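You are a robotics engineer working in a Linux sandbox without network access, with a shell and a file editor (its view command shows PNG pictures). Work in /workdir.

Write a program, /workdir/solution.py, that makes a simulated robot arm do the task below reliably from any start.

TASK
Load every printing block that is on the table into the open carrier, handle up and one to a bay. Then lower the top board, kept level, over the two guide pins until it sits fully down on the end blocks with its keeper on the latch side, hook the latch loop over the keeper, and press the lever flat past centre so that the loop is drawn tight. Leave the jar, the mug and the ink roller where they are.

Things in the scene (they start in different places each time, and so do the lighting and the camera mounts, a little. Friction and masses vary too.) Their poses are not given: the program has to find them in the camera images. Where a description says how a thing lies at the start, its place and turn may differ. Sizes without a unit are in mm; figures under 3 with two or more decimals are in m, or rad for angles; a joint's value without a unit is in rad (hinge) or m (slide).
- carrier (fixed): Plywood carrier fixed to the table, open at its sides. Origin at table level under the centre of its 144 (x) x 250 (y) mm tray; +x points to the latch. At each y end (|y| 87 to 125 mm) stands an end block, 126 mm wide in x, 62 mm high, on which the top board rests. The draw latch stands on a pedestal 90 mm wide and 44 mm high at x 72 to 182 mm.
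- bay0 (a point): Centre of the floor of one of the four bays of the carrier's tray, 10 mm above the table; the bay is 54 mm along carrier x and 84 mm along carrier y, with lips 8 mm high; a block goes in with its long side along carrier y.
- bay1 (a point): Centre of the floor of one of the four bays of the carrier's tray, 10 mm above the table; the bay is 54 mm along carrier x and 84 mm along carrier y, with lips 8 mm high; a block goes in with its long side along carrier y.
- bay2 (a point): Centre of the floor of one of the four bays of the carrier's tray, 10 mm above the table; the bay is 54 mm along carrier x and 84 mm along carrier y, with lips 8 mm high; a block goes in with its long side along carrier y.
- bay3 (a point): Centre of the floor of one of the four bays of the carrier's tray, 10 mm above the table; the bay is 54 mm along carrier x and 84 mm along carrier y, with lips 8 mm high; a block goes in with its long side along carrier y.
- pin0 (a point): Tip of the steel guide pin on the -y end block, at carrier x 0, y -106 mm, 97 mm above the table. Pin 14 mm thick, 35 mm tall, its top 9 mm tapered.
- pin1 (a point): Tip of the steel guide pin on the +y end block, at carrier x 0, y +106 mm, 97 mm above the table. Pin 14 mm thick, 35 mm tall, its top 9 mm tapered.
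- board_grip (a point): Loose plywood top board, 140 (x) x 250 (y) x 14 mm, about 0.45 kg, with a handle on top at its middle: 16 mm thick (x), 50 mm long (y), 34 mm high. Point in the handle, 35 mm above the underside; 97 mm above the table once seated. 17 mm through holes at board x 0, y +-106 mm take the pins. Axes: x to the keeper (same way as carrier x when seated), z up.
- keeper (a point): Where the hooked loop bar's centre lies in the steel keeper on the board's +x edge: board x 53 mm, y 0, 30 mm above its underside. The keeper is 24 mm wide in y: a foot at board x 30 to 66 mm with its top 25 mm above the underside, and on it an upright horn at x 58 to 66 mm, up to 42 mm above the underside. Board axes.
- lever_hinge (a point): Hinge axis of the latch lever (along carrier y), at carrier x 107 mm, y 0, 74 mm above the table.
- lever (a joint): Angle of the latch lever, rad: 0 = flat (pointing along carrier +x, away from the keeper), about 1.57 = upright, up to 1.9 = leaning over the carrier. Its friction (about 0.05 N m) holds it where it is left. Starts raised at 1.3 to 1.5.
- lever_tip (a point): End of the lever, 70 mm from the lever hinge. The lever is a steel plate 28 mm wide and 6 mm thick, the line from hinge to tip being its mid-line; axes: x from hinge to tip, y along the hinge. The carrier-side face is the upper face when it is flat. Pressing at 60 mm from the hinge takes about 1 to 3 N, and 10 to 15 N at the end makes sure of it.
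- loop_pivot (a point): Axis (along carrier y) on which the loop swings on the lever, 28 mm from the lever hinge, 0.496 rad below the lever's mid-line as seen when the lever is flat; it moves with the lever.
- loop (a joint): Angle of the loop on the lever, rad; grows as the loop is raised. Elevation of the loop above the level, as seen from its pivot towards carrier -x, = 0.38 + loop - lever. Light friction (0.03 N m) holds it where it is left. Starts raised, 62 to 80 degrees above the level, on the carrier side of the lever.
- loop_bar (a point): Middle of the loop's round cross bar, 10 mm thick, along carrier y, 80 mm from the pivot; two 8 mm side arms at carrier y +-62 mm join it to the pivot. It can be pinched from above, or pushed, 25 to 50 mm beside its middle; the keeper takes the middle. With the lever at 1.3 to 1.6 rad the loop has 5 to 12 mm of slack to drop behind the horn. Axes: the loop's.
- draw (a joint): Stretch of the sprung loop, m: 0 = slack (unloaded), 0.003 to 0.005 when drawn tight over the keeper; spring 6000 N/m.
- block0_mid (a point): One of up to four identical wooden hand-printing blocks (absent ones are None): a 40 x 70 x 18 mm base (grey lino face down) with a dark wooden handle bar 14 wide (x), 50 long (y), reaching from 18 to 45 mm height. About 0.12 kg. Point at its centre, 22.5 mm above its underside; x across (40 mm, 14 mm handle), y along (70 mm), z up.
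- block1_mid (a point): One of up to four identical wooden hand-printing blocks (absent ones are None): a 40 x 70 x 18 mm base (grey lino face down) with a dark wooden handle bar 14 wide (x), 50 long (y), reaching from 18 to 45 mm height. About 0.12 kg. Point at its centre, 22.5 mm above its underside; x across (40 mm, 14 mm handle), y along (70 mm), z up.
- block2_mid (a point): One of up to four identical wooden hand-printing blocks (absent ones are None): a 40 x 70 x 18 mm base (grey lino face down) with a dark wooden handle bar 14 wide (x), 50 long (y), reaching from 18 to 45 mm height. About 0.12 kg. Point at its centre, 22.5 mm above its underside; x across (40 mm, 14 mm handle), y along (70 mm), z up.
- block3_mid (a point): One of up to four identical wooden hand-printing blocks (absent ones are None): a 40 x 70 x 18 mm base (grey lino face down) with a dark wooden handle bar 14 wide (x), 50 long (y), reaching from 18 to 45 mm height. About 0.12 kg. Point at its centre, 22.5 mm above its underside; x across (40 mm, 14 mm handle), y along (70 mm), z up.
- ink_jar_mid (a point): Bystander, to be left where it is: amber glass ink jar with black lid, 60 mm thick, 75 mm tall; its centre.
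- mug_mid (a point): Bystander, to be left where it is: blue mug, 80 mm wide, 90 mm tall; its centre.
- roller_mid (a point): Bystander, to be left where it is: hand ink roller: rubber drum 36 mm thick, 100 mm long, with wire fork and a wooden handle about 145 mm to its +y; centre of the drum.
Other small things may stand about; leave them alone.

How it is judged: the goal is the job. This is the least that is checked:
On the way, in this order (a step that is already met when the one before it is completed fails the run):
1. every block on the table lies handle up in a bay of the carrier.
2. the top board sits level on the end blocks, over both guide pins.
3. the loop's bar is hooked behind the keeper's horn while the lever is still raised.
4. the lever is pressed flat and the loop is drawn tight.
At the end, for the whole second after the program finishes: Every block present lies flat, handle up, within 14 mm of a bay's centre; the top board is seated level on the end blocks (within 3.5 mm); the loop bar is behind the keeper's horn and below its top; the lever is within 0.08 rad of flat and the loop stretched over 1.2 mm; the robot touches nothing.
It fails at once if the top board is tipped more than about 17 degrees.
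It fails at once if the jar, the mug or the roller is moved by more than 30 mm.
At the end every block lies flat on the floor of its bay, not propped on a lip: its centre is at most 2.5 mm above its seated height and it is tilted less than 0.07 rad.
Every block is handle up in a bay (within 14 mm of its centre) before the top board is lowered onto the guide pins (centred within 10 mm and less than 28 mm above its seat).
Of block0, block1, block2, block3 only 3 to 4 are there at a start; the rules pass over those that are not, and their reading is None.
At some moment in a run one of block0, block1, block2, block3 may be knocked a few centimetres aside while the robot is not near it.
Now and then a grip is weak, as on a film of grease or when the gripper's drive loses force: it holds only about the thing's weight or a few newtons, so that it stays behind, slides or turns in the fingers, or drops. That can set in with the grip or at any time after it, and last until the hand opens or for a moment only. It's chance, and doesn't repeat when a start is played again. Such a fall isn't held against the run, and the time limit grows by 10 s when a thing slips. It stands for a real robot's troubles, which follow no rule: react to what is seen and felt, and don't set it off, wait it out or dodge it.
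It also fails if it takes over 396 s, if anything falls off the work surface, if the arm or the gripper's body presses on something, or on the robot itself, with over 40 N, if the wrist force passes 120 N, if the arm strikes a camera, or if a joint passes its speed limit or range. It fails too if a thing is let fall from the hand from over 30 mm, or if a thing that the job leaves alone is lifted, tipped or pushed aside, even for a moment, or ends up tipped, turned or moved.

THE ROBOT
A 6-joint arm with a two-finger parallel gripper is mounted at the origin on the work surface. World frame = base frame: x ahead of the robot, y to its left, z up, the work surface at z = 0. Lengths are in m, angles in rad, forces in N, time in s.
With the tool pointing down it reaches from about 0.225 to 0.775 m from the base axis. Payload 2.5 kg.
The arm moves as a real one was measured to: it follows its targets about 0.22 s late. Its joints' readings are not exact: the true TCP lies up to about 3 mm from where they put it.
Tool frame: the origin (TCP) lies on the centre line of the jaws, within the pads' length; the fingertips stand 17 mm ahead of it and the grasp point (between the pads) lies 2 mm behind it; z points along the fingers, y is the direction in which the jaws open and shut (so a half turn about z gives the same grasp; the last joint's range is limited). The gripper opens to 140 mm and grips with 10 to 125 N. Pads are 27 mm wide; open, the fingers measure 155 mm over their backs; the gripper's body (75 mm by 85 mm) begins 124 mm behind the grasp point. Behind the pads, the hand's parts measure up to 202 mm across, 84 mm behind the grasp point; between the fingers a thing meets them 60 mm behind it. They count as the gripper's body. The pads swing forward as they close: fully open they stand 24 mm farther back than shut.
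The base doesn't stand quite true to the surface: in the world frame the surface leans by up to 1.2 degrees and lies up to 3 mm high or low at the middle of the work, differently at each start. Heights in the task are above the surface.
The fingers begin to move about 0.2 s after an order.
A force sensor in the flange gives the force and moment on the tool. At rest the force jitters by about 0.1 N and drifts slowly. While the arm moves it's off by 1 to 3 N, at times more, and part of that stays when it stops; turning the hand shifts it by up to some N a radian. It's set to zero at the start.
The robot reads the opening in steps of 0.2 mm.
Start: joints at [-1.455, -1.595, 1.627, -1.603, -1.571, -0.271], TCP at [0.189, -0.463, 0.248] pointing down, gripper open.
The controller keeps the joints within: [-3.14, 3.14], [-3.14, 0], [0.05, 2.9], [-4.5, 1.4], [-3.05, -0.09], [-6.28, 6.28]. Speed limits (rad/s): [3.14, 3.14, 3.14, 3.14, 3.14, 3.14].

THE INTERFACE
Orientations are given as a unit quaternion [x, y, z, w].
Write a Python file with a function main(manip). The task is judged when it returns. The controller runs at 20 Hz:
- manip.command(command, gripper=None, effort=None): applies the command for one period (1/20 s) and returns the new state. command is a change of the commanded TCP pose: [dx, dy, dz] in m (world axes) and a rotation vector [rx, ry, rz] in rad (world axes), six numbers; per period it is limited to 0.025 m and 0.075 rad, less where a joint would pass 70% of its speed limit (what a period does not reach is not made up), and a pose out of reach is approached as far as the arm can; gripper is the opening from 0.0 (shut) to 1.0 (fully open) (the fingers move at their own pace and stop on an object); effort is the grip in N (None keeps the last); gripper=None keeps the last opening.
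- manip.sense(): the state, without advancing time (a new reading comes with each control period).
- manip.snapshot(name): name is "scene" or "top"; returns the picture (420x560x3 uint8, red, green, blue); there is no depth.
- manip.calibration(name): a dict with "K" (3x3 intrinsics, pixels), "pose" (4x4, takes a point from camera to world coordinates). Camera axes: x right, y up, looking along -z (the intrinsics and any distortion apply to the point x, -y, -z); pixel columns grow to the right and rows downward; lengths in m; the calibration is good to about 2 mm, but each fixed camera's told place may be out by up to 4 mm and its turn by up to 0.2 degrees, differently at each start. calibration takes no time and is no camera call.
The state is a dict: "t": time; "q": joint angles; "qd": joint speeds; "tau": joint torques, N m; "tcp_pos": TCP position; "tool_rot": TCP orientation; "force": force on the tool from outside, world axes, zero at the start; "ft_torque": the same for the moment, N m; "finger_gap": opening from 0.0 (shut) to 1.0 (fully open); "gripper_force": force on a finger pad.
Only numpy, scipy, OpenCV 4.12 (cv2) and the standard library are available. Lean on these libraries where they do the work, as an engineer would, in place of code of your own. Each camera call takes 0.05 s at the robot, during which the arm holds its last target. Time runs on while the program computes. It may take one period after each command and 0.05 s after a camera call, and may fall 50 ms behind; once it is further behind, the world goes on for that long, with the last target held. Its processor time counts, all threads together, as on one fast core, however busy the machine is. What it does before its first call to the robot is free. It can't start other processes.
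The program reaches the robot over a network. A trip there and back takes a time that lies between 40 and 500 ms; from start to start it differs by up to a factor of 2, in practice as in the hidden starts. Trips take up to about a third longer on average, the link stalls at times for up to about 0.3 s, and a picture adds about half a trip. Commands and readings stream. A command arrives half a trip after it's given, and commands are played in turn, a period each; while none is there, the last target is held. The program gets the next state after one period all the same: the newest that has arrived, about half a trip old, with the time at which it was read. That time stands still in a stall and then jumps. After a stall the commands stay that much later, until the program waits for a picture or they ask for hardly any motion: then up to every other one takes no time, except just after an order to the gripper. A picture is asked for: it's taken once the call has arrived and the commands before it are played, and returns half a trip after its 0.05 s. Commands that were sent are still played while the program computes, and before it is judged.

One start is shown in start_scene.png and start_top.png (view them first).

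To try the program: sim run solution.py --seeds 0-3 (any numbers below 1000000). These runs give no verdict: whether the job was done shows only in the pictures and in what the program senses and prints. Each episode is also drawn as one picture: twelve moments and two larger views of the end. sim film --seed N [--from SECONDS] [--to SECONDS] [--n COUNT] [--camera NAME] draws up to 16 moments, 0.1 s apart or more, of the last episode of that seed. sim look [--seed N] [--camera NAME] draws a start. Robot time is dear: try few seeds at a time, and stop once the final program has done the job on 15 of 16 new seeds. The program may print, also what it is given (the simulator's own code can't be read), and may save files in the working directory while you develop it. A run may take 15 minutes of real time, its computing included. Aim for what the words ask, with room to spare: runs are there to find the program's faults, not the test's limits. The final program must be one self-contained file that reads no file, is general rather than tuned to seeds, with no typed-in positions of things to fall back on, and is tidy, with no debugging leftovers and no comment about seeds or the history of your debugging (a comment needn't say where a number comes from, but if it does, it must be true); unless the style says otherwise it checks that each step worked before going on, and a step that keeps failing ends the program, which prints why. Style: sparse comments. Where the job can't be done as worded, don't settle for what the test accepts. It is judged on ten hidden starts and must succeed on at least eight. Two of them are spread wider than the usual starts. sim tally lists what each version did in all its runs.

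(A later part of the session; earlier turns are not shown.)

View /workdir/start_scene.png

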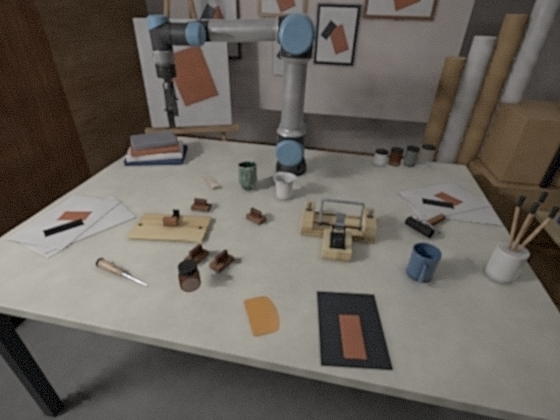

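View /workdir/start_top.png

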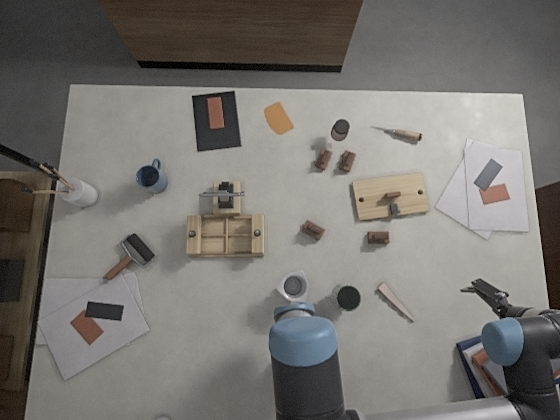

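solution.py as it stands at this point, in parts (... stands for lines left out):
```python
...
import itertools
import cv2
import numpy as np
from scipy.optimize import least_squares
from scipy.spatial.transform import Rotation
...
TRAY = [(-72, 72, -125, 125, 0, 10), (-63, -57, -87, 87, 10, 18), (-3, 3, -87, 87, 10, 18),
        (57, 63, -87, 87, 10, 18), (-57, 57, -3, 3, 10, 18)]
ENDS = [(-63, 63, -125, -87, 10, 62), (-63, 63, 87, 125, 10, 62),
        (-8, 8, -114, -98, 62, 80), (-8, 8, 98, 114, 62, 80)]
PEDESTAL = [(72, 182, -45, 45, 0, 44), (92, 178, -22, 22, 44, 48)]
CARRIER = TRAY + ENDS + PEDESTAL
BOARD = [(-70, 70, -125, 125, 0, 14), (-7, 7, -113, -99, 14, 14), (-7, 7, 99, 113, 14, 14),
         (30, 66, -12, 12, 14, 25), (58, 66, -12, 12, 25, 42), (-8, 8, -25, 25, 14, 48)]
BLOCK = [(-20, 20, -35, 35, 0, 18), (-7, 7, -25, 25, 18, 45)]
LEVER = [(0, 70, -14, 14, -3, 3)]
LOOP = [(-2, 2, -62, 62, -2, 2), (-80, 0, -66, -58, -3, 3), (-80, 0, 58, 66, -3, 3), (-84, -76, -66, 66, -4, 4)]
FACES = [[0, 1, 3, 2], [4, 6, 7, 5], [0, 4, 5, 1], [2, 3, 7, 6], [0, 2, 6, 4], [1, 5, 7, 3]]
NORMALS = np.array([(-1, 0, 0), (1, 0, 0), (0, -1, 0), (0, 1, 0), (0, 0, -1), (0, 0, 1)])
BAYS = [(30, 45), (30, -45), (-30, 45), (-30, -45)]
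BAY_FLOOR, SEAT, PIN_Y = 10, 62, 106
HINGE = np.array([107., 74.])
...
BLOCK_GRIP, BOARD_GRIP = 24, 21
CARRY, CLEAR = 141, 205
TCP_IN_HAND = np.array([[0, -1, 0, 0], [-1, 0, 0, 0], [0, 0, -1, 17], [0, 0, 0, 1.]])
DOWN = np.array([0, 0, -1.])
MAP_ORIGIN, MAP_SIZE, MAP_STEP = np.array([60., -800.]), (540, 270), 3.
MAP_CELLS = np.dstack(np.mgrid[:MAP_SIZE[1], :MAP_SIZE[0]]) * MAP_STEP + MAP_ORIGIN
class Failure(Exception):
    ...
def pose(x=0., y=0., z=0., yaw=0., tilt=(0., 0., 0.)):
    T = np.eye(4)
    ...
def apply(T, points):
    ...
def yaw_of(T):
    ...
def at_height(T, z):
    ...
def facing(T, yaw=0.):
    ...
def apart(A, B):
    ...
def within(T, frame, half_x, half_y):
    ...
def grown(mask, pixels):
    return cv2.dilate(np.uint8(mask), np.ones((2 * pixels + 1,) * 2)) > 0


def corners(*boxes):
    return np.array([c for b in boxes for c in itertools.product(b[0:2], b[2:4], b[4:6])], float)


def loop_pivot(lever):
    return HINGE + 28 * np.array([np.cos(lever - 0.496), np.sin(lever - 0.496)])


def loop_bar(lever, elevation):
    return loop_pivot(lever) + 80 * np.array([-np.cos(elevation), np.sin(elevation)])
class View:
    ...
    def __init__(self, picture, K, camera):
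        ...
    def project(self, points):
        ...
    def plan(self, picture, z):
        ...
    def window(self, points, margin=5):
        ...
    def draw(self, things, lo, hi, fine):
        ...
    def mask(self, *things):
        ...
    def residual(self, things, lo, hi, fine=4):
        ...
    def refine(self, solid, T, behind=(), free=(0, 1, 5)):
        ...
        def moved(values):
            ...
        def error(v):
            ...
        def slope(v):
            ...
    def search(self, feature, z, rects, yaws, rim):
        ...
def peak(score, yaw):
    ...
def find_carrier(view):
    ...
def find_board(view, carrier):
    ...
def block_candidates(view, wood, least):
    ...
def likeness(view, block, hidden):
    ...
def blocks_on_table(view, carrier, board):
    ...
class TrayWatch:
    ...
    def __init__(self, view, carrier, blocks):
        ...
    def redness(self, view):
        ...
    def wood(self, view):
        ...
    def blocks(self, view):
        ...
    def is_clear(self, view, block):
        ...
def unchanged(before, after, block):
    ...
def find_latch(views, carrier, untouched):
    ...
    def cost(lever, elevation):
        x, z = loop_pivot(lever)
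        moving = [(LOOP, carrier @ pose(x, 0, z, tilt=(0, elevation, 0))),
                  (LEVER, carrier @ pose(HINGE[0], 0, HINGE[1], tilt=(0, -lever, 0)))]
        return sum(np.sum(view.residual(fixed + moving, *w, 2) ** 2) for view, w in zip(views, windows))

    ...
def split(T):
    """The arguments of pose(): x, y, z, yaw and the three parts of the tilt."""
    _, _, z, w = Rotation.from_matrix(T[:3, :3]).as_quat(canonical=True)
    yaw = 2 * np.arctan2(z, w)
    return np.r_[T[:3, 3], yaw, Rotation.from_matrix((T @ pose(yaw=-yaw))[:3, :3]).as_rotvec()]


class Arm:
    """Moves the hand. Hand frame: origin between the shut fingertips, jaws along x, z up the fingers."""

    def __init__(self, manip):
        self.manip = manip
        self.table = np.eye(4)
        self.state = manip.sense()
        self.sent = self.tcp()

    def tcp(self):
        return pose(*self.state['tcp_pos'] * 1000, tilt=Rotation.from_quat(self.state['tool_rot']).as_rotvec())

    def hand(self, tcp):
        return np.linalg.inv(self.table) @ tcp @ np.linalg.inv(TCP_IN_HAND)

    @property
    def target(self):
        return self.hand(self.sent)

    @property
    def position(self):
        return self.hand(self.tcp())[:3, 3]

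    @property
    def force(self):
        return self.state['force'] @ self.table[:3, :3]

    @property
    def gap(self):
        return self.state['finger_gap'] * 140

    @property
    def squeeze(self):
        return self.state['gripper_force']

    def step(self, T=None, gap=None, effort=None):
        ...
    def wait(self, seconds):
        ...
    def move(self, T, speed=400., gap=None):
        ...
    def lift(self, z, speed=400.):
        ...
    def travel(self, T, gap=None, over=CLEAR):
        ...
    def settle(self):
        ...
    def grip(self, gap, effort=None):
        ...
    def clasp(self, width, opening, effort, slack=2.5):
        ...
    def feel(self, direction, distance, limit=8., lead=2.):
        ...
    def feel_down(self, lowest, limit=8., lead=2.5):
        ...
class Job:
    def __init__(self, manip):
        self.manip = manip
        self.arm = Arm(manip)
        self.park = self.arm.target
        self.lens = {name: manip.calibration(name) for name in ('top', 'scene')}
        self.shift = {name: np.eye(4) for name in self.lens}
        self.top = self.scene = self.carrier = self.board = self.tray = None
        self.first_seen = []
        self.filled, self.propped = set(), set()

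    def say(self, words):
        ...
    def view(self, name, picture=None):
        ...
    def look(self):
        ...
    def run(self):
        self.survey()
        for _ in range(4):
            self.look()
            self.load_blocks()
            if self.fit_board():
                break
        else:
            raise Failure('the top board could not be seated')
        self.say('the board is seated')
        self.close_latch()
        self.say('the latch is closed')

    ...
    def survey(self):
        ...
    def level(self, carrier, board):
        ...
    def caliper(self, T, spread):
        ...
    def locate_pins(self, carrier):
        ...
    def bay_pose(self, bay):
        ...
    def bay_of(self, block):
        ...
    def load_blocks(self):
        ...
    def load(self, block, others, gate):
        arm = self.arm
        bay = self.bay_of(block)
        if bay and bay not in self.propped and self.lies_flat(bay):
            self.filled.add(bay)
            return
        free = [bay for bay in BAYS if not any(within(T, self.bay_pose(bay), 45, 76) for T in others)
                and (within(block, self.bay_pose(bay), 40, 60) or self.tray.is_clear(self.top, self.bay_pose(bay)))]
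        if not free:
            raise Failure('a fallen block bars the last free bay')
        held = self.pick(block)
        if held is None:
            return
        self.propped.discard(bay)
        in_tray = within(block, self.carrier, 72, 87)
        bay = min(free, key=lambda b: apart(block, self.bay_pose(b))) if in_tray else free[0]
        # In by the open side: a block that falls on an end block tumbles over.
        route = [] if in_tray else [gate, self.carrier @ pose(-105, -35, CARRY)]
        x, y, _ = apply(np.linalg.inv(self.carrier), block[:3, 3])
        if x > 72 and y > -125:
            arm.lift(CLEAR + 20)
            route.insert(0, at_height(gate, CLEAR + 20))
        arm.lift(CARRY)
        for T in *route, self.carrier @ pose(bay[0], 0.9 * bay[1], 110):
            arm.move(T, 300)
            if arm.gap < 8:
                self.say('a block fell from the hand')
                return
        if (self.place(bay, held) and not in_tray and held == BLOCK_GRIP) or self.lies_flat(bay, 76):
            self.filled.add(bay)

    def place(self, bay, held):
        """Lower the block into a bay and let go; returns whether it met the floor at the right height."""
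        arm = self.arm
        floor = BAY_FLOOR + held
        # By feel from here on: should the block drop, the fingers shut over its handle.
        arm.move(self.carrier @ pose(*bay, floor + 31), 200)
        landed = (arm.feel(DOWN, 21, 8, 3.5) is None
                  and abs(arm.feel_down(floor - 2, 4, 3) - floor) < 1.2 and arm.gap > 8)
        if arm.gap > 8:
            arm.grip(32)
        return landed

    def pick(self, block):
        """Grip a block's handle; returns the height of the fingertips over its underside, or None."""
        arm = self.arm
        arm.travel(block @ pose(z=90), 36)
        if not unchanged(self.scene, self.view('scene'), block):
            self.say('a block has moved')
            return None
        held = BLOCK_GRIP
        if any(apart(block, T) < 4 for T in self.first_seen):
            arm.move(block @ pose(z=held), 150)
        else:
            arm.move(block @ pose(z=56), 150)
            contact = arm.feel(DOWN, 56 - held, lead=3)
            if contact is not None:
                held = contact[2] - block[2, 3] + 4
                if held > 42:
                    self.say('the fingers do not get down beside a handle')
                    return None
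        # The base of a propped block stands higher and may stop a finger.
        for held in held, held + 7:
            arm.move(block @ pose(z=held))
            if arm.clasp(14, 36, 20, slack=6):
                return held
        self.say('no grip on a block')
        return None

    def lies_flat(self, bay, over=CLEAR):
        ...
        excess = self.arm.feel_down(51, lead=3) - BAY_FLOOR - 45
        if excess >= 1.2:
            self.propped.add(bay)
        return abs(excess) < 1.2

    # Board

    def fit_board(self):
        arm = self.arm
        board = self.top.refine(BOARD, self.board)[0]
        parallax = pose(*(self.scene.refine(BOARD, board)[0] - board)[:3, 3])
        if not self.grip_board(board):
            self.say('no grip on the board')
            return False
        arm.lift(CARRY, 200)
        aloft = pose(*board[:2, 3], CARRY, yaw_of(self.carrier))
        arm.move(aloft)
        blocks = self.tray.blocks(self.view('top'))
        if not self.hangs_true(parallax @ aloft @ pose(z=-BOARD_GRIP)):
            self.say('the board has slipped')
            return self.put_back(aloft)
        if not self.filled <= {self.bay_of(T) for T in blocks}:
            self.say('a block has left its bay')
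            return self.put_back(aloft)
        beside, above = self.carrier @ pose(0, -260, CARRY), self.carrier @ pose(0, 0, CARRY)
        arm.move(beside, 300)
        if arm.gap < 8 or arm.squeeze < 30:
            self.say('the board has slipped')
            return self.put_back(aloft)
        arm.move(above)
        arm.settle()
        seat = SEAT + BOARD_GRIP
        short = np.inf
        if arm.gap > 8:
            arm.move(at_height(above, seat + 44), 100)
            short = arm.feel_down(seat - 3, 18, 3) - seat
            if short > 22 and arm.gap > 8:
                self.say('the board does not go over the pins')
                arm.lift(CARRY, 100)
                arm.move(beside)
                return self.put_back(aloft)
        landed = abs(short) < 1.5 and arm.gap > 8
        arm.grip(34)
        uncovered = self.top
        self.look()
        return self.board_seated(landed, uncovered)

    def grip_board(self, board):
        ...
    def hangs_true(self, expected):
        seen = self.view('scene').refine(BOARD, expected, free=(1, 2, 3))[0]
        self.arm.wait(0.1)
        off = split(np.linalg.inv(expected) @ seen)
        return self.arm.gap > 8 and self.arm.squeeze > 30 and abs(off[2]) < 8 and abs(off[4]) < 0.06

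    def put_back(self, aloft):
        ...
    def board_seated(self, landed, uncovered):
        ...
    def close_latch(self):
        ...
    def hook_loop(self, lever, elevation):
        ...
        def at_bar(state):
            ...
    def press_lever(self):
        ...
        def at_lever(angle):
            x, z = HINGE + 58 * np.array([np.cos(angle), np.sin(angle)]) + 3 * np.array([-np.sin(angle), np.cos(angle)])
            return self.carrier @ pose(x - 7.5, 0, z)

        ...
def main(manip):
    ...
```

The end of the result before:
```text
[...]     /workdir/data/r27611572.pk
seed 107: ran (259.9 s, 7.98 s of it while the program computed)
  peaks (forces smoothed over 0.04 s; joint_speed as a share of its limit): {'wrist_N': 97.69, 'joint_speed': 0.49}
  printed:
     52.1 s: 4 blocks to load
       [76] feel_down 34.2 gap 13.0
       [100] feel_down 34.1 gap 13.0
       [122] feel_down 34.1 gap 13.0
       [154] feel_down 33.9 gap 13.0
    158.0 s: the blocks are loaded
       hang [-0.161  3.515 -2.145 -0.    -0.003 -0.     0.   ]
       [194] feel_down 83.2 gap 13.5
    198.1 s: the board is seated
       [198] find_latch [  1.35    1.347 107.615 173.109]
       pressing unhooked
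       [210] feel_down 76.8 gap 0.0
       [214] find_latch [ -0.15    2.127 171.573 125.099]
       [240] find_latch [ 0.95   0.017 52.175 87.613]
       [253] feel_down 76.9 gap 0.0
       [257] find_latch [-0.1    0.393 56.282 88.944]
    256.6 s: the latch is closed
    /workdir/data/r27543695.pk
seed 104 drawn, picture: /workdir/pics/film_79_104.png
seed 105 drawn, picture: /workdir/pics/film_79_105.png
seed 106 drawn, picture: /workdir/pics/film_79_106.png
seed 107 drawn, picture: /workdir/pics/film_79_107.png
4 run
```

```bash
cd /workdir; python3 - <<'E'
s=open('ctl.py').read()
s=s.replace('''        for _ in range(4):
            self.look()
            self.load_blocks()
            if self.fit_board():''','''        for attempt in range(4):
            self.look()
            self.load_blocks()
            if self.fit_board(attempt < 2):''')
s=s.replace('''    def fit_board(self):
        arm''','''    def fit_board(self, check_hang):
        """One try at seating the board. After two, the camera's doubts about how it hangs are left to touch."""
        arm''')
s=s.replace('''        if not self.hangs_true(parallax @ aloft @ pose(z=-BOARD_GRIP)):''','''        crooked = check_hang and not self.hangs_true(parallax @ aloft @ pose(z=-BOARD_GRIP))
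        arm.wait(0.1)
        if crooked or arm.gap < 8 or arm.squeeze < 30:''')
s=s.replace("        self.arm.wait(0.1)\n        off","        off").replace("return self.arm.gap > 8 and self.arm.squeeze > 30 and abs(off[2])","return abs(off[2])")
s=s.replace("parallax","scene_error")
s=s.replace('''        if not unchanged(self.scene, self.view('scene'), block):
            self.say('a block has moved')
''','''        confirmed = self.doubted is not None and apart(block, self.doubted) < 4
        if not confirmed and not unchanged(self.scene, self.view('scene'), block):
            self.say('a block seems to have moved')
            self.doubted = block
''').replace("self.board = self.tray = None","self.board = self.tray = self.doubted = None")
s=s.replace('''            x, z = HINGE + 58 * np.array([np.cos(angle), np.sin(angle)]) + 3 * np.array([-np.sin(angle), np.cos(angle)])
            return self.carrier @ pose(x - 7.5, 0, z)''','''            x, _, z = apply(lever_pose(angle), [58, 0, 3])
            return self.carrier @ pose(x - 7.5, 0, z)''')
s=s.replace("arm.gap > 8","arm.holding").replace("if arm.gap < 8:","if not arm.holding:").replace("arm.gap < 8 or","not arm.holding or")
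s=s.replace('''    @property
    def squeeze''','''    @property
    def holding(self):
        return self.gap > 8

    @property
    def squeeze''')
open('ctl.py','w').write(s)
s=open('vis.py').read()
s=s.replace('''def loop_pivot(''','''def lever_pose(lever):
    return pose(HINGE[0], 0, HINGE[1], tilt=(0, -lever, 0))


def loop_pivot(''').replace('''(LOOP, carrier @ pose(x, 0, z, tilt=(0, elevation, 0))),
                  (LEVER, carrier @ pose(HINGE[0], 0, HINGE[1], tilt=(0, -lever, 0)))]''','''(LOOP, carrier @ pose(x, 0, z, tilt=(0, elevation, 0))), (LEVER, carrier @ lever_pose(lever))]''')
open('vis.py','w').write(s)
E
cat vis.py ctl.py > solution.py; awk 'length>120' solution.py; wc -l solution.py; sed -n '180,$p' solution.py
```

```text
827 solution.py
    def search(self, feature, z, rects, yaws, rim):
        """Best score and its yaw, at each map cell, of a footprint of weighted rectangles with an empty rim."""
        plan = self.plan(feature, z)
        half = int((max(np.hypot(max(-r[0], r[1]), max(-r[2], r[3])) for r, _ in rects) + rim) / MAP_STEP) + 1
        gx, gy = np.mgrid[-half:half + 1, -half:half + 1] * MAP_STEP
        scores = []
        for yaw in yaws:
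            x, y = gx * np.cos(yaw) + gy * np.sin(yaw), gy * np.cos(yaw) - gx * np.sin(yaw)
            kernel = np.zeros(x.shape, np.float32)
            for grow in rim, 0:
                for r, weight in rects:
                    inside = (x > r[0] - grow) & (x < r[1] + grow) & (y > r[2] - grow) & (y < r[3] + grow)
                    kernel[inside] = -1 if grow else weight
            scores.append(cv2.filter2D(plan, -1, kernel / kernel[kernel > 0].sum(), borderType=cv2.BORDER_CONSTANT))
        return np.max(scores, 0), yaws[np.argmax(scores, 0)]


def peak(score, yaw):
    cell = np.unravel_index(np.argmax(score), score.shape)
    return pose(*MAP_CELLS[cell], 0, yaw[cell]), score[cell]


def find_carrier(view):
    rects = [((-70, 70, -127, 127), 1), ((70, 182, -45, 45), 1), ((95, 175, -20, 20), 0)]
    T, score = peak(*view.search(view.plywood, 40, rects, np.radians(np.arange(0, 360, 6)), 25))
    return view.refine(CARRIER, T)[0] if score > 0.5 else None


def find_board(view, carrier):
    """The board lying flat on the table, or None."""
    plywood = view.plywood * ~view.mask((CARRIER, carrier))
    T, score = peak(*view.search(plywood, 14, [(BOARD[0], 1)], np.radians(np.arange(0, 180, 5)), 20))
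    if score < 0.5:
        return None
    return min((view.refine(BOARD, T @ pose(yaw=turn)) for turn in (0, np.pi)), key=lambda fit: fit[1])[0]


def block_candidates(view, wood, least):
    score, yaw = view.search(wood, 22, [((-21, 21, -36, 36), 1)], np.radians(np.arange(0, 180, 6)), 9)
    score[np.linalg.norm(MAP_CELLS, axis=2) > 800] = 0
    while score.max() > least:
        T, _ = peak(score, yaw)
        score[(np.abs((MAP_CELLS - T[:2, 3]) @ T[:2, :2]) < (34, 50)).all(2)] = 0
        yield T


def likeness(view, block, hidden):
    """Correlation of a block's outline with redness and darkness; glare, which only lowers contrast, leaves it high."""
    lo, hi = view.window(apply(block, corners(*BLOCK)), 9)
    window = np.s_[lo[1]:hi[1], lo[0]:hi[0]]
    shape = cv2.resize(np.float32(view.draw([(BLOCK, block)], lo, hi, 4) > 0), tuple(hi - lo),
                       interpolation=cv2.INTER_AREA)
    near = (cv2.dilate(shape, cv2.getStructuringElement(cv2.MORPH_ELLIPSE, (11, 11))) > 0.5) & ~hidden[window]
    if shape[near].sum() < 0.4 * shape.sum() or not near.any():
        return 0
    shape = cv2.GaussianBlur(shape, (0, 0), 1.2)[near]
    red, dark = (np.corrcoef(shape, cv2.GaussianBlur(c[window], (0, 0), 0.7)[near])[0, 1]
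                 for c in (view.red, -view.grey))
    return 0.75 * red + 0.25 * dark


def blocks_on_table(view, carrier, board):
    fixed = [(BOARD, board), (CARRIER, carrier)]
    plywood = view.mask(*fixed)
    candidates = [view.refine(BLOCK, T, fixed)[0]
                  for T in itertools.islice(block_candidates(view, view.darkwood * ~plywood, 0.35), 12)]
    blocks = []
    for T in candidates:
        others = view.mask(*[(BLOCK, U) for U in candidates if apart(T, U) > 38])
        if likeness(view, T, grown(plywood | others, 1)) > 0.83 and all(apart(T, U) > 30 for U in blocks):
            blocks.append(facing(T, yaw_of(carrier)))
    return blocks


class TrayWatch:
    """Sees blocks in and at the tray by how much redder than in the first picture it has become."""

    def __init__(self, view, carrier, blocks):
        self.carrier = carrier
        plywood = view.mask((CARRIER, carrier))
        self.hue = view.red[plywood].sum() / view.yellow[plywood].sum()
        self.tray = view.mask(([(-63, 63, -87, 87, 10, 18)], carrier))
        self.region = view.mask(([(-105, 72, -100, 100, 10, 45)], carrier))
        wood = view.mask(*[(BLOCK, T) for T in blocks])
        self.empty = self.redness(view) * ~grown(wood, 3)
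        self.faintest = 0.5 * np.median(self.redness(view)[wood])

    def redness(self, view):
        """Zero for plywood and for anything grey, in light or shade."""
        return cv2.GaussianBlur(view.red - self.hue * view.yellow, (0, 0), 0.6)

    def wood(self, view):
        gain = (self.redness(view) - self.empty) * self.region
        return np.clip(gain / max(self.faintest, np.percentile(gain[self.tray], 93)), 0, 1)

    def blocks(self, view):
        return [facing(at_height(T, BAY_FLOOR), yaw_of(self.carrier))
                for T in block_candidates(view, self.wood(view), 0.3)]

    def is_clear(self, view, block):
        return self.wood(view)[view.mask((BLOCK, block))].mean() < 0.3


def unchanged(before, after, block):
    lo, hi = before.window(apply(block, corners(*BLOCK)), 2)
    a, b = (cv2.GaussianBlur(v.red, (0, 0), 1)[lo[1]:hi[1], lo[0]:hi[0]] for v in (before, after))
    return cv2.matchTemplate(a, b, cv2.TM_CCOEFF_NORMED).item() > 0.93


def find_latch(views, carrier, untouched):
    """Lever angle and loop elevation, with the board seated. An untouched latch has both raised."""
    windows = [view.window(apply(carrier, corners((35, 180, -68, 68, 60, 180))), 2) for view in views]
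    fixed = [(TRAY[:1] + ENDS[:2] + PEDESTAL, carrier), (BOARD, carrier @ pose(z=SEAT))]

    def cost(lever, elevation):
        x, z = loop_pivot(lever)
        moving = [(LOOP, carrier @ pose(x, 0, z, tilt=(0, elevation, 0))), (LEVER, carrier @ lever_pose(lever))]
        return sum(np.sum(view.residual(fixed + moving, *w, 2) ** 2) for view, w in zip(views, windows))

    ranges = ((1.2, 1.7), (1.02, 1.6)) if untouched else ((0, 1.7), (-0.06, 2.8))
    grid = itertools.product(np.arange(*ranges[0], 0.2), np.arange(*ranges[1], 0.06))
    best = min((v for v in grid if loop_bar(*v)[1] > 84), key=lambda v: cost(*v))
    for step in np.outer([0.1, 0.05], [-1, 0, 1]):
        best = min(itertools.product(best[0] + step, best[1] + step / 3), key=lambda v: cost(*v))
    return best


def split(T):
    """The arguments of pose(): x, y, z, yaw and the three parts of the tilt."""
    _, _, z, w = Rotation.from_matrix(T[:3, :3]).as_quat(canonical=True)
    yaw = 2 * np.arctan2(z, w)
    return np.r_[T[:3, 3], yaw, Rotation.from_matrix((T @ pose(yaw=-yaw))[:3, :3]).as_rotvec()]


class Arm:
    """Moves the hand. Hand frame: origin between the shut fingertips, jaws along x, z up the fingers."""

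    def __init__(self, manip):
        self.manip = manip
        self.table = np.eye(4)
        self.state = manip.sense()
        self.sent = self.tcp()

    def tcp(self):
        return pose(*self.state['tcp_pos'] * 1000, tilt=Rotation.from_quat(self.state['tool_rot']).as_rotvec())

    def hand(self, tcp):
        return np.linalg.inv(self.table) @ tcp @ np.linalg.inv(TCP_IN_HAND)

    @property
    def target(self):
        return self.hand(self.sent)

    @property
    def position(self):
        return self.hand(self.tcp())[:3, 3]

    @property
    def force(self):
        return self.state['force'] @ self.table[:3, :3]

    @property
    def gap(self):
        return self.state['finger_gap'] * 140

    @property
    def holding(self):
        return self.gap > 8

    @property
    def squeeze(self):
        return self.state['gripper_force']

    def step(self, T=None, gap=None, effort=None):
        tcp = self.sent if T is None else self.table @ T @ TCP_IN_HAND
        turn = Rotation.from_matrix(tcp[:3, :3] @ self.sent[:3, :3].T).as_rotvec()
        self.state = self.manip.command(np.r_[(tcp - self.sent)[:3, 3] / 1000, turn],
                                        None if gap is None else gap / 140, effort)
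        self.sent = tcp

    def wait(self, seconds):
        for _ in range(round(seconds * 20)):
            self.step()

    def move(self, T, speed=400., gap=None):
        """Straight move with a smooth start and stop. The yaw never crosses +-pi, so the wrist can't wind up."""
        start = split(self.target)
        way = split(T) - start
        length, turn = np.linalg.norm(way[:3]), abs(way[3]) + np.linalg.norm(way[4:])
        seconds = np.pi / 2 * max(np.hypot(length / speed, turn / 1.3), np.sqrt(length / 700), 0.1)
        for phase in np.linspace(0, np.pi, int(seconds * 20) + 2)[1:]:
            v = start + way * (1 - np.cos(phase)) / 2
            self.step(pose(*v[:4], tilt=v[4:]), gap)
            gap = None

    def lift(self, z, speed=400.):
        if self.target[2, 3] < z - 1:
            self.move(at_height(self.target, z), speed)

    def travel(self, T, gap=None, over=CLEAR):
        """Go up, across and down to T."""
        self.lift(over)
        self.move(at_height(T, max(over, T[2, 3])), 450, gap)
        if T[2, 3] < over:
            self.move(T)

    def settle(self):
        """Wait for the readings to catch up, and make up any motion that the controller cut short."""
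        goal = self.target
        for _ in range(3):
            for _ in range(50):
                error = np.linalg.norm(self.position - goal[:3, 3])
                if error < 0.4:
                    return
                self.step()
            if error < 2 or np.linalg.norm(self.force) > 25:
                return
            self.sent = self.tcp()
            self.move(goal, 100)
        raise Failure('the arm does not reach its target')

    def grip(self, gap, effort=None):
        """Work the fingers until they have moved and come to rest; returns their gap."""
        gaps = [self.gap]
        self.step(gap=gap, effort=effort)
        for _ in range(60):
            read_at = self.state['t']
            self.step()
            if self.state['t'] > read_at:
                gaps.append(self.gap)
            if len(gaps) > 4 and np.ptp(gaps[-4:]) < 0.5 and (abs(self.gap - gaps[0]) > 2 or abs(self.gap - gap) < 1):
                break
        return self.gap

    def clasp(self, width, opening, effort, slack=2.5):
        """Close on something of a known width, afresh if the grip is weak. Leaves the hand open if it fails."""
        self.settle()
        for _ in range(2):
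            excess = self.grip(0, effort) + 1.5 - width
            firm = self.squeeze > 0.6 * effort
            if firm and -2.5 < excess < slack:
                return True
            self.grip(opening)
            if firm:
                break
        return False

    def feel(self, direction, distance, limit=8., lead=2.):
        """Creep on until the hand meets something; returns where, or None.

        The target never runs more than `lead` ahead of the last reading, which bounds the force whatever the lag.
        """
        self.settle()
        start, rest = self.target, self.force
        ahead = progress = idle = 0
        while True:
            reached = (self.position - start[:3, 3]) @ direction
            progress, idle = (reached, 0) if reached > progress + 0.1 else (progress, idle + 1)
            if (rest - self.force) @ direction > limit or idle > 45:
                self.step(pose(*direction * reached) @ start)
                return start[:3, 3] + direction * reached
            if reached > distance - 0.3:
                return None
            ahead = max(ahead, min(ahead + lead / 8, reached + lead, distance))
            self.step(pose(*direction * ahead) @ start)

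    def feel_down(self, lowest, limit=8., lead=2.5):
        """Height of the fingertips at the first contact, or `lowest` if there is none."""
        contact = self.feel(DOWN, self.target[2, 3] - lowest, limit, lead)
        return lowest if contact is None else contact[2]


class Job:
    def __init__(self, manip):
        self.manip = manip
        self.arm = Arm(manip)
        self.park = self.arm.target
        self.lens = {name: manip.calibration(name) for name in ('top', 'scene')}
        self.shift = {name: np.eye(4) for name in self.lens}
        self.top = self.scene = self.carrier = self.board = self.tray = self.doubted = None
        self.first_seen = []
        self.filled, self.propped = set(), set()

    def say(self, words):
        print(f'{self.arm.state["t"]:5.1f} s: {words}')

    def view(self, name, picture=None):
        camera = np.array(self.lens[name]['pose'])
        camera[:3, 3] *= 1000
        picture = self.manip.snapshot(name) if picture is None else picture
        return View(picture, self.lens[name]['K'], self.shift[name] @ np.linalg.inv(self.arm.table) @ camera)

    def look(self):
        """Take the arm out of the way and both pictures."""
        self.arm.travel(self.park)
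        self.top, self.scene = self.view('top'), self.view('scene')

    def run(self):
        self.survey()
        for attempt in range(4):
            self.look()
            self.load_blocks()
            if self.fit_board(attempt < 2):
                break
        else:
            raise Failure('the top board could not be seated')
        self.say('the board is seated')
        self.close_latch()
        self.say('the latch is closed')

    # Survey

    def survey(self):
        """Find everything in the pictures, then correct the table's plane and the cameras by touch."""
        pictures = {name: self.manip.snapshot(name) for name in self.lens}
        top = self.view('top', pictures['top'])
        carrier = find_carrier(top)
        board = None if carrier is None else find_board(top, carrier)
        if board is None:
            raise Failure('the carrier and the board are not both in sight')
        self.level(carrier, facing(board))
        self.carrier = self.locate_pins(self.view('top', pictures['top']).refine(CARRIER, carrier)[0])
        for name, picture in pictures.items():
            seen = self.view(name, picture).refine(CARRIER, self.carrier)[0]
            self.shift[name] = pose(*(self.carrier - seen)[:3, 3])
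        top = self.view('top', pictures['top'])
        self.first_seen = blocks_on_table(top, self.carrier, top.refine(BOARD, self.shift['top'] @ board)[0])
        if not self.first_seen:
            raise Failure('no printing block is in sight')
        self.tray = TrayWatch(top, self.carrier, self.first_seen)
        self.say(f'{len(self.first_seen)} blocks to load')

    def level(self, carrier, board):
        """Touch the end blocks and the board, and fit the table's plane to them."""
        arm = self.arm
        spots = [(carrier @ pose(35, PIN_Y, SEAT), 16, CLEAR), (carrier @ pose(-45, -PIN_Y, SEAT), 7, 120),
                 (board @ pose(52, 60, 14), 12, 120), (board @ pose(-52, -60, 14), 6, 70)]
        for _ in range(2):
            rows, heights = [], []
            for T, margin, over in spots:
                arm.travel(T @ pose(z=margin), 0, over)
                contact = arm.feel(DOWN, 2 * margin + 4, lead=2.5)
                if contact is None:
                    raise Failure('there is nothing to touch where the camera shows the carrier or the board')
                x, y, z = apply(arm.table, contact)
                rows.append([x, y, 1])
                heights.append(z - T[2, 3])
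                # Two weak extra rows keep the slopes at zero until the touches settle them.
                plane = np.linalg.lstsq([*rows, [10, 0, 0], [0, 10, 0]], [*heights, 0, 0], rcond=None)[0]
                arm.table = pose(z=plane[2], tilt=(plane[1], -plane[0], 0))
            if np.abs(rows @ plane - heights).max() < 1:
                return
        raise Failure('the touched heights do not lie on one plane')

    def caliper(self, T, spread):
        """Centre T on a guide pin along its x axis, by closing each finger on the pin in turn."""
        arm = self.arm
        opening = 4 * spread + 18
        for _ in range(3):
            arm.travel(T @ pose(spread, 0, 72), opening, 112)
            flanks = []
            for side in 1, -1:
                arm.move(T @ pose(side * spread, 0, 72))
                arm.settle()
                gap = arm.grip(0, 10)
                flanks.append((arm.position - T[:3, 3]) @ T[:3, 0] - side * gap / 2)
                arm.step(gap=opening)
                arm.wait(0.5)
            T = T @ pose(np.mean(flanks))
            if 10 < flanks[1] - flanks[0] < 15:
                return T
        raise Failure('a guide pin is not where the camera shows it')

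    def locate_pins(self, carrier):
        quarter = pose(yaw=np.pi / 2)
        first = self.caliper(carrier @ pose(0, -PIN_Y), 11)
        first = self.caliper(first @ quarter, 11) @ quarter.T
        second = self.caliper(first @ pose(0, 2 * PIN_Y), 6)
        dx, dy, _ = (second - first)[:3, 3]
        return pose(*(first + second)[:2, 3] / 2, 0, np.arctan2(-dx, dy))

    # Blocks

    def bay_pose(self, bay):
        return self.carrier @ pose(*bay, BAY_FLOOR)

    def bay_of(self, block):
        for bay in BAYS:
            if within(block, self.bay_pose(bay), 14, 14) and np.cos(yaw_of(block) - yaw_of(self.carrier)) > 0.9:
                return bay
        return None

    def load_blocks(self):
        """Work until every block is seen in a bay and has been felt to lie flat there."""
        self.board = find_board(self.top, self.carrier)
        if self.board is None:
            raise Failure('the board does not lie flat on the table')
        gate = self.carrier @ pose(-105, -175, CARRY)
        most = setbacks = 0
        while setbacks < 6:
            blocks = blocks_on_table(self.top, self.carrier, self.board)
            blocks += [T for T in self.tray.blocks(self.top) if all(apart(T, U) > 38 for U in blocks)]
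            self.filled &= {self.bay_of(T) for T in blocks}
            loose = [T for T in blocks if self.bay_of(T) not in self.filled]
            if loose and len(self.filled) < len(BAYS):
                block = min(loose, key=lambda T: (not within(T, self.carrier, 100, 125), apart(T, gate)))
                self.load(block, [T for T in blocks if T is not block], gate)
            elif len(self.filled) >= len(self.first_seen):
                self.say('the blocks are loaded')
                return
            setbacks = 0 if len(self.filled) > most else setbacks + 1
            most = max(most, len(self.filled))
            self.look()
        raise Failure('a block could not be found handle up and brought into a bay')

    def load(self, block, others, gate):
        arm = self.arm
        bay = self.bay_of(block)
        if bay and bay not in self.propped and self.lies_flat(bay):
            self.filled.add(bay)
            return
        free = [bay for bay in BAYS if not any(within(T, self.bay_pose(bay), 45, 76) for T in others)
                and (within(block, self.bay_pose(bay), 40, 60) or self.tray.is_clear(self.top, self.bay_pose(bay)))]
        if not free:
            raise Failure('a fallen block bars the last free bay')
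        held = self.pick(block)
        if held is None:
            return
        self.propped.discard(bay)
        in_tray = within(block, self.carrier, 72, 87)
        bay = min(free, key=lambda b: apart(block, self.bay_pose(b))) if in_tray else free[0]
        # In by the open side: a block that falls on an end block tumbles over.
        route = [] if in_tray else [gate, self.carrier @ pose(-105, -35, CARRY)]
        x, y, _ = apply(np.linalg.inv(self.carrier), block[:3, 3])
        if x > 72 and y > -125:
            arm.lift(CLEAR + 20)
            route.insert(0, at_height(gate, CLEAR + 20))
        arm.lift(CARRY)
        for T in *route, self.carrier @ pose(bay[0], 0.9 * bay[1], 110):
            arm.move(T, 300)
            if not arm.holding:
                self.say('a block fell from the hand')
                return
        if (self.place(bay, held) and not in_tray and held == BLOCK_GRIP) or self.lies_flat(bay, 76):
            self.filled.add(bay)

    def place(self, bay, held):
        """Lower the block into a bay and let go; returns whether it met the floor at the right height."""
        arm = self.arm
        floor = BAY_FLOOR + held
        # By feel from here on: should the block drop, the fingers shut over its handle.
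        arm.move(self.carrier @ pose(*bay, floor + 31), 200)
        landed = (arm.feel(DOWN, 21, 8, 3.5) is None
                  and abs(arm.feel_down(floor - 2, 4, 3) - floor) < 1.2 and arm.holding)
        if arm.holding:
            arm.grip(32)
        return landed

    def pick(self, block):
        """Grip a block's handle; returns the height of the fingertips over its underside, or None."""
        arm = self.arm
        arm.travel(block @ pose(z=90), 36)
        confirmed = self.doubted is not None and apart(block, self.doubted) < 4
        if not confirmed and not unchanged(self.scene, self.view('scene'), block):
            self.say('a block seems to have moved')
            self.doubted = block
            return None
        held = BLOCK_GRIP
        if any(apart(block, T) < 4 for T in self.first_seen):
            arm.move(block @ pose(z=held), 150)
        else:
            arm.move(block @ pose(z=56), 150)
            contact = arm.feel(DOWN, 56 - held, lead=3)
            if contact is not None:
                held = contact[2] - block[2, 3] + 4
                if held > 42:
                    self.say('the fingers do not get down beside a handle')
                    return None
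        # The base of a propped block stands higher and may stop a finger.
        for held in held, held + 7:
            arm.move(block @ pose(z=held))
            if arm.clasp(14, 36, 20, slack=6):
                return held
        self.say('no grip on a block')
        return None

    def lies_flat(self, bay, over=CLEAR):
        """Whether the top of the handle is as low as that of a block on the bay's floor."""
        self.arm.travel(at_height(self.bay_pose(bay), 76), 0, over)
        excess = self.arm.feel_down(51, lead=3) - BAY_FLOOR - 45
        if excess >= 1.2:
            self.propped.add(bay)
        return abs(excess) < 1.2

    # Board

    def fit_board(self, check_hang):
        """One try at seating the board. After two, the camera's doubts about how it hangs are left to touch."""
        arm = self.arm
        board = self.top.refine(BOARD, self.board)[0]
        scene_error = pose(*(self.scene.refine(BOARD, board)[0] - board)[:3, 3])
        if not self.grip_board(board):
            self.say('no grip on the board')
            return False
        arm.lift(CARRY, 200)
        aloft = pose(*board[:2, 3], CARRY, yaw_of(self.carrier))
        arm.move(aloft)
        blocks = self.tray.blocks(self.view('top'))
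        crooked = check_hang and not self.hangs_true(scene_error @ aloft @ pose(z=-BOARD_GRIP))
        arm.wait(0.1)
        if crooked or not arm.holding or arm.squeeze < 30:
            self.say('the board has slipped')
            return self.put_back(aloft)
        if not self.filled <= {self.bay_of(T) for T in blocks}:
            self.say('a block has left its bay')
            return self.put_back(aloft)
        beside, above = self.carrier @ pose(0, -260, CARRY), self.carrier @ pose(0, 0, CARRY)
        arm.move(beside, 300)
        if not arm.holding or arm.squeeze < 30:
            self.say('the board has slipped')
            return self.put_back(aloft)
        arm.move(above)
        arm.settle()
        seat = SEAT + BOARD_GRIP
        short = np.inf
        if arm.holding:
            arm.move(at_height(above, seat + 44), 100)
            short = arm.feel_down(seat - 3, 18, 3) - seat
            if short > 22 and arm.holding:
                self.say('the board does not go over the pins')
                arm.lift(CARRY, 100)
                arm.move(beside)
                return self.put_back(aloft)
        landed = abs(short) < 1.5 and arm.holding
        arm.grip(34)
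        uncovered = self.top
        self.look()
        return self.board_seated(landed, uncovered)

    def grip_board(self, board):
        """Centre the board under the hand by its handle's ends, then grip the handle's sides."""
        arm = self.arm
        along = facing(board @ pose(yaw=np.pi / 2))
        arm.travel(at_height(along, 70), 76)
        arm.move(at_height(along, 28), 150)
        if not arm.clasp(50, 76, 25):
            return False
        arm.grip(70)
        arm.travel(at_height(board, 60), 34, 60)
        arm.move(at_height(board, BOARD_GRIP), 150)
        return arm.clasp(16, 34, 60)

    def hangs_true(self, expected):
        seen = self.view('scene').refine(BOARD, expected, free=(1, 2, 3))[0]
        off = split(np.linalg.inv(expected) @ seen)
        return abs(off[2]) < 8 and abs(off[4]) < 0.06

    def put_back(self, aloft):
        """Set the board down where it came from, if it is still in the hand."""
        arm = self.arm
        if arm.holding:
            arm.move(aloft, 300)
            arm.move(at_height(aloft, BOARD_GRIP + 30), 120)
            arm.settle()
        if arm.holding:
            arm.feel_down(BOARD_GRIP - 2, 15, 3)
        arm.grip(34)
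        return False

    def board_seated(self, landed, uncovered):
        """Check the board's place in the picture and, unless it was felt to land cleanly, its height by touch."""
        bays = self.top.mask(*[(BLOCK, self.bay_pose(bay)) for bay in self.filled])
        if self.top.grey[bays].mean() < 1.15 * uncovered.grey[bays].mean():
            return False
        seated = self.carrier @ pose(z=SEAT)
        seen = self.top.refine(BOARD, seated)[0]
        if apart(seen, seated) > 6 or abs(yaw_of(seen) - yaw_of(seated)) > 0.05:
            raise Failure('the board lies askew on the carrier')
        if landed:
            return True
        for _ in range(2):
            heights = []
            for x, y, over in (-35, -PIN_Y, CLEAR), (-35, PIN_Y, 150):
                self.arm.travel(self.carrier @ pose(x, y, 112), 0, over)
                heights.append(self.arm.feel_down(SEAT + 10, lead=3))
            if np.abs(np.array(heights) - SEAT - 14).max() < 2:
                self.look()
                return True
        raise Failure('the board is stuck on the guide pins')

    # Latch

    def close_latch(self):
        pressed = False
        for attempt in range(7):
            lever, elevation = find_latch([self.top, self.scene], self.carrier, attempt == 0)
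            x, z = loop_bar(lever, elevation)
            if not (40 < x < 66 and z < 101):
                self.hook_loop(lever, elevation)
                pressed = False
            elif pressed and lever < 0.3:
                return
            else:
                pressed = self.press_lever()
            self.look()
        raise Failure('the latch could not be closed')

    def hook_loop(self, lever, elevation):
        """Pinch the loop's bar, swing it down behind the horn and pull it up against the horn."""
        arm = self.arm

        def at_bar(state):
            x, z = loop_bar(*state)
            return self.carrier @ pose(x, -37, z - 10)

        arm.travel(at_bar((lever, elevation)), 44)
        if not arm.clasp(10, 44, 12):
            self.say('no grip on the loop')
            return
        # With the loop raised, pulling on it brings the lever to where the loop has slack.
        high = np.clip(elevation, 1.1, 1.4)
        for a, b in itertools.pairwise(np.array([(lever, elevation), (lever, high), (1.4, high), (1.4, -0.06)])):
            for state in np.linspace(a, b, int(np.abs(b - a) @ [25, 55]) + 2)[1:]:
                arm.step(at_bar(state))
        arm.wait(0.5)
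        arm.feel(self.carrier[:3, 0], 10, 9, 2.5)
        arm.grip(26)

    def press_lever(self):
        """Sweep the lever down with the shut fingertips; returns whether it was felt to stop flat."""
        arm = self.arm

        def at_lever(angle):
            x, _, z = apply(lever_pose(angle), [58, 0, 3])
            return self.carrier @ pose(x - 7.5, 0, z)

        arm.travel(at_lever(1.6), 0)
        for angle in np.linspace(1.6, 0.1, 80):
            arm.step(at_lever(angle))
        return abs(arm.feel_down(HINGE[1] - 2, 10, 2) - HINGE[1] - 3) < 2


def main(manip):
    job = Job(manip)
    try:
        job.run()
    except Failure as why:
        job.say(f'stopped: {why}')
```

```bash
cd /workdir; python3 - <<'E'
s=open('ctl.py').read()
s=s.replace("self.top, self.scene = self.view('top'), self.view('scene')","self.scene, self.top = self.view('scene'), self.view('top')")
s=s.replace('''if it is still in the hand."""''','''if it is still in the hand. This try has then failed."""''')
open('ctl.py','w').write(s)
E
cat vis.py ctl.py > solution.py; sim run solution.py --seeds 200-207
```

```text
seed 200: ran (233.17 s, 6.16 s of it while the program computed)
  peaks (forces smoothed over 0.04 s; joint_speed as a share of its limit): {'wrist_N': 37.48, 'joint_speed': 0.49}
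  printed:
     56.3 s: 3 blocks to load
    144.6 s: the blocks are loaded
    187.9 s: the board is seated
    229.0 s: the latch is closed
seed 201: ran (220.8 s, 6.17 s of it while the program computed)
  peaks (forces smoothed over 0.04 s; joint_speed as a share of its limit): {'wrist_N': 47.18, 'joint_speed': 0.5}
  printed:
     54.4 s: 3 blocks to load
    140.1 s: the blocks are loaded
    180.1 s: the board is seated
    217.3 s: the latch is closed
seed 202: ran (238.38 s, 6.41 s of it while the program computed)
  peaks (forces smoothed over 0.04 s; joint_speed as a share of its limit): {'wrist_N': 44.87, 'joint_speed': 0.51}
  printed:
     57.4 s: 3 blocks to load
    151.4 s: the blocks are loaded
    193.5 s: the board is seated
    234.6 s: the latch is closed
seed 203: ran (287.31 s, 7.68 s of it while the program computed)
  peaks (forces smoothed over 0.04 s; joint_speed as a share of its limit): {'wrist_N': 50.58, 'joint_speed': 0.51}
  printed:
     57.8 s: 4 blocks to load
    137.0 s: a block fell from the hand
    200.5 s: the blocks are loaded
    244.7 s: the board is seated
    283.3 s: the latch is closed
seed 204: ran (273.52 s, 6.96 s of it while the program computed)
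  peaks (forces smoothed over 0.04 s; joint_speed as a share of its limit): {'wrist_N': 47.22, 'joint_speed': 0.51}
  printed:
     58.3 s: 4 blocks to load
    185.2 s: the blocks are loaded
    230.3 s: the board is seated
    269.3 s: the latch is closed
seed 205: ran (223.74 s, 7.02 s of it while the program computed)
  peaks (forces smoothed over 0.04 s; joint_speed as a share of its limit): {'wrist_N': 51.06, 'joint_speed': 0.47}
  printed:
     52.7 s: 3 blocks to load
     89.2 s: a block fell from the hand
    146.3 s: the blocks are loaded
    184.7 s: the board is seated
    220.1 s: the latch is closed
seed 206: ran (218.47 s, 6.2 s of it while the program computed)
  peaks (forces smoothed over 0.04 s; joint_speed as a share of its limit): {'wrist_N': 48.85, 'joint_speed': 0.49}
  printed:
     50.9 s: 3 blocks to load
    139.9 s: the blocks are loaded
    177.4 s: the board is seated
    215.2 s: the latch is closed
seed 207: ran (247.18 s, 5.94 s of it while the program computed)
  peaks (forces smoothed over 0.04 s; joint_speed as a share of its limit): {'wrist_N': 56.71, 'joint_speed': 0.57}
  printed:
     60.2 s: 3 blocks to load
    157.4 s: the blocks are loaded
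    201.9 s: the board is seated
    243.1 s: the latch is closed
seed 200 drawn, picture: /workdir/pics/film_87_200.png
seed 201 drawn, picture: /workdir/pics/film_87_201.png
seed 202 drawn, picture: /workdir/pics/film_87_202.png
seed 203 drawn, picture: /workdir/pics/film_87_203.png
seed 204 drawn, picture: /workdir/pics/film_87_204.png
seed 205 drawn, picture: /workdir/pics/film_87_205.png
seed 206 drawn, picture: /workdir/pics/film_87_206.png
seed 207 drawn, picture: /workdir/pics/film_87_207.png
8 run
```

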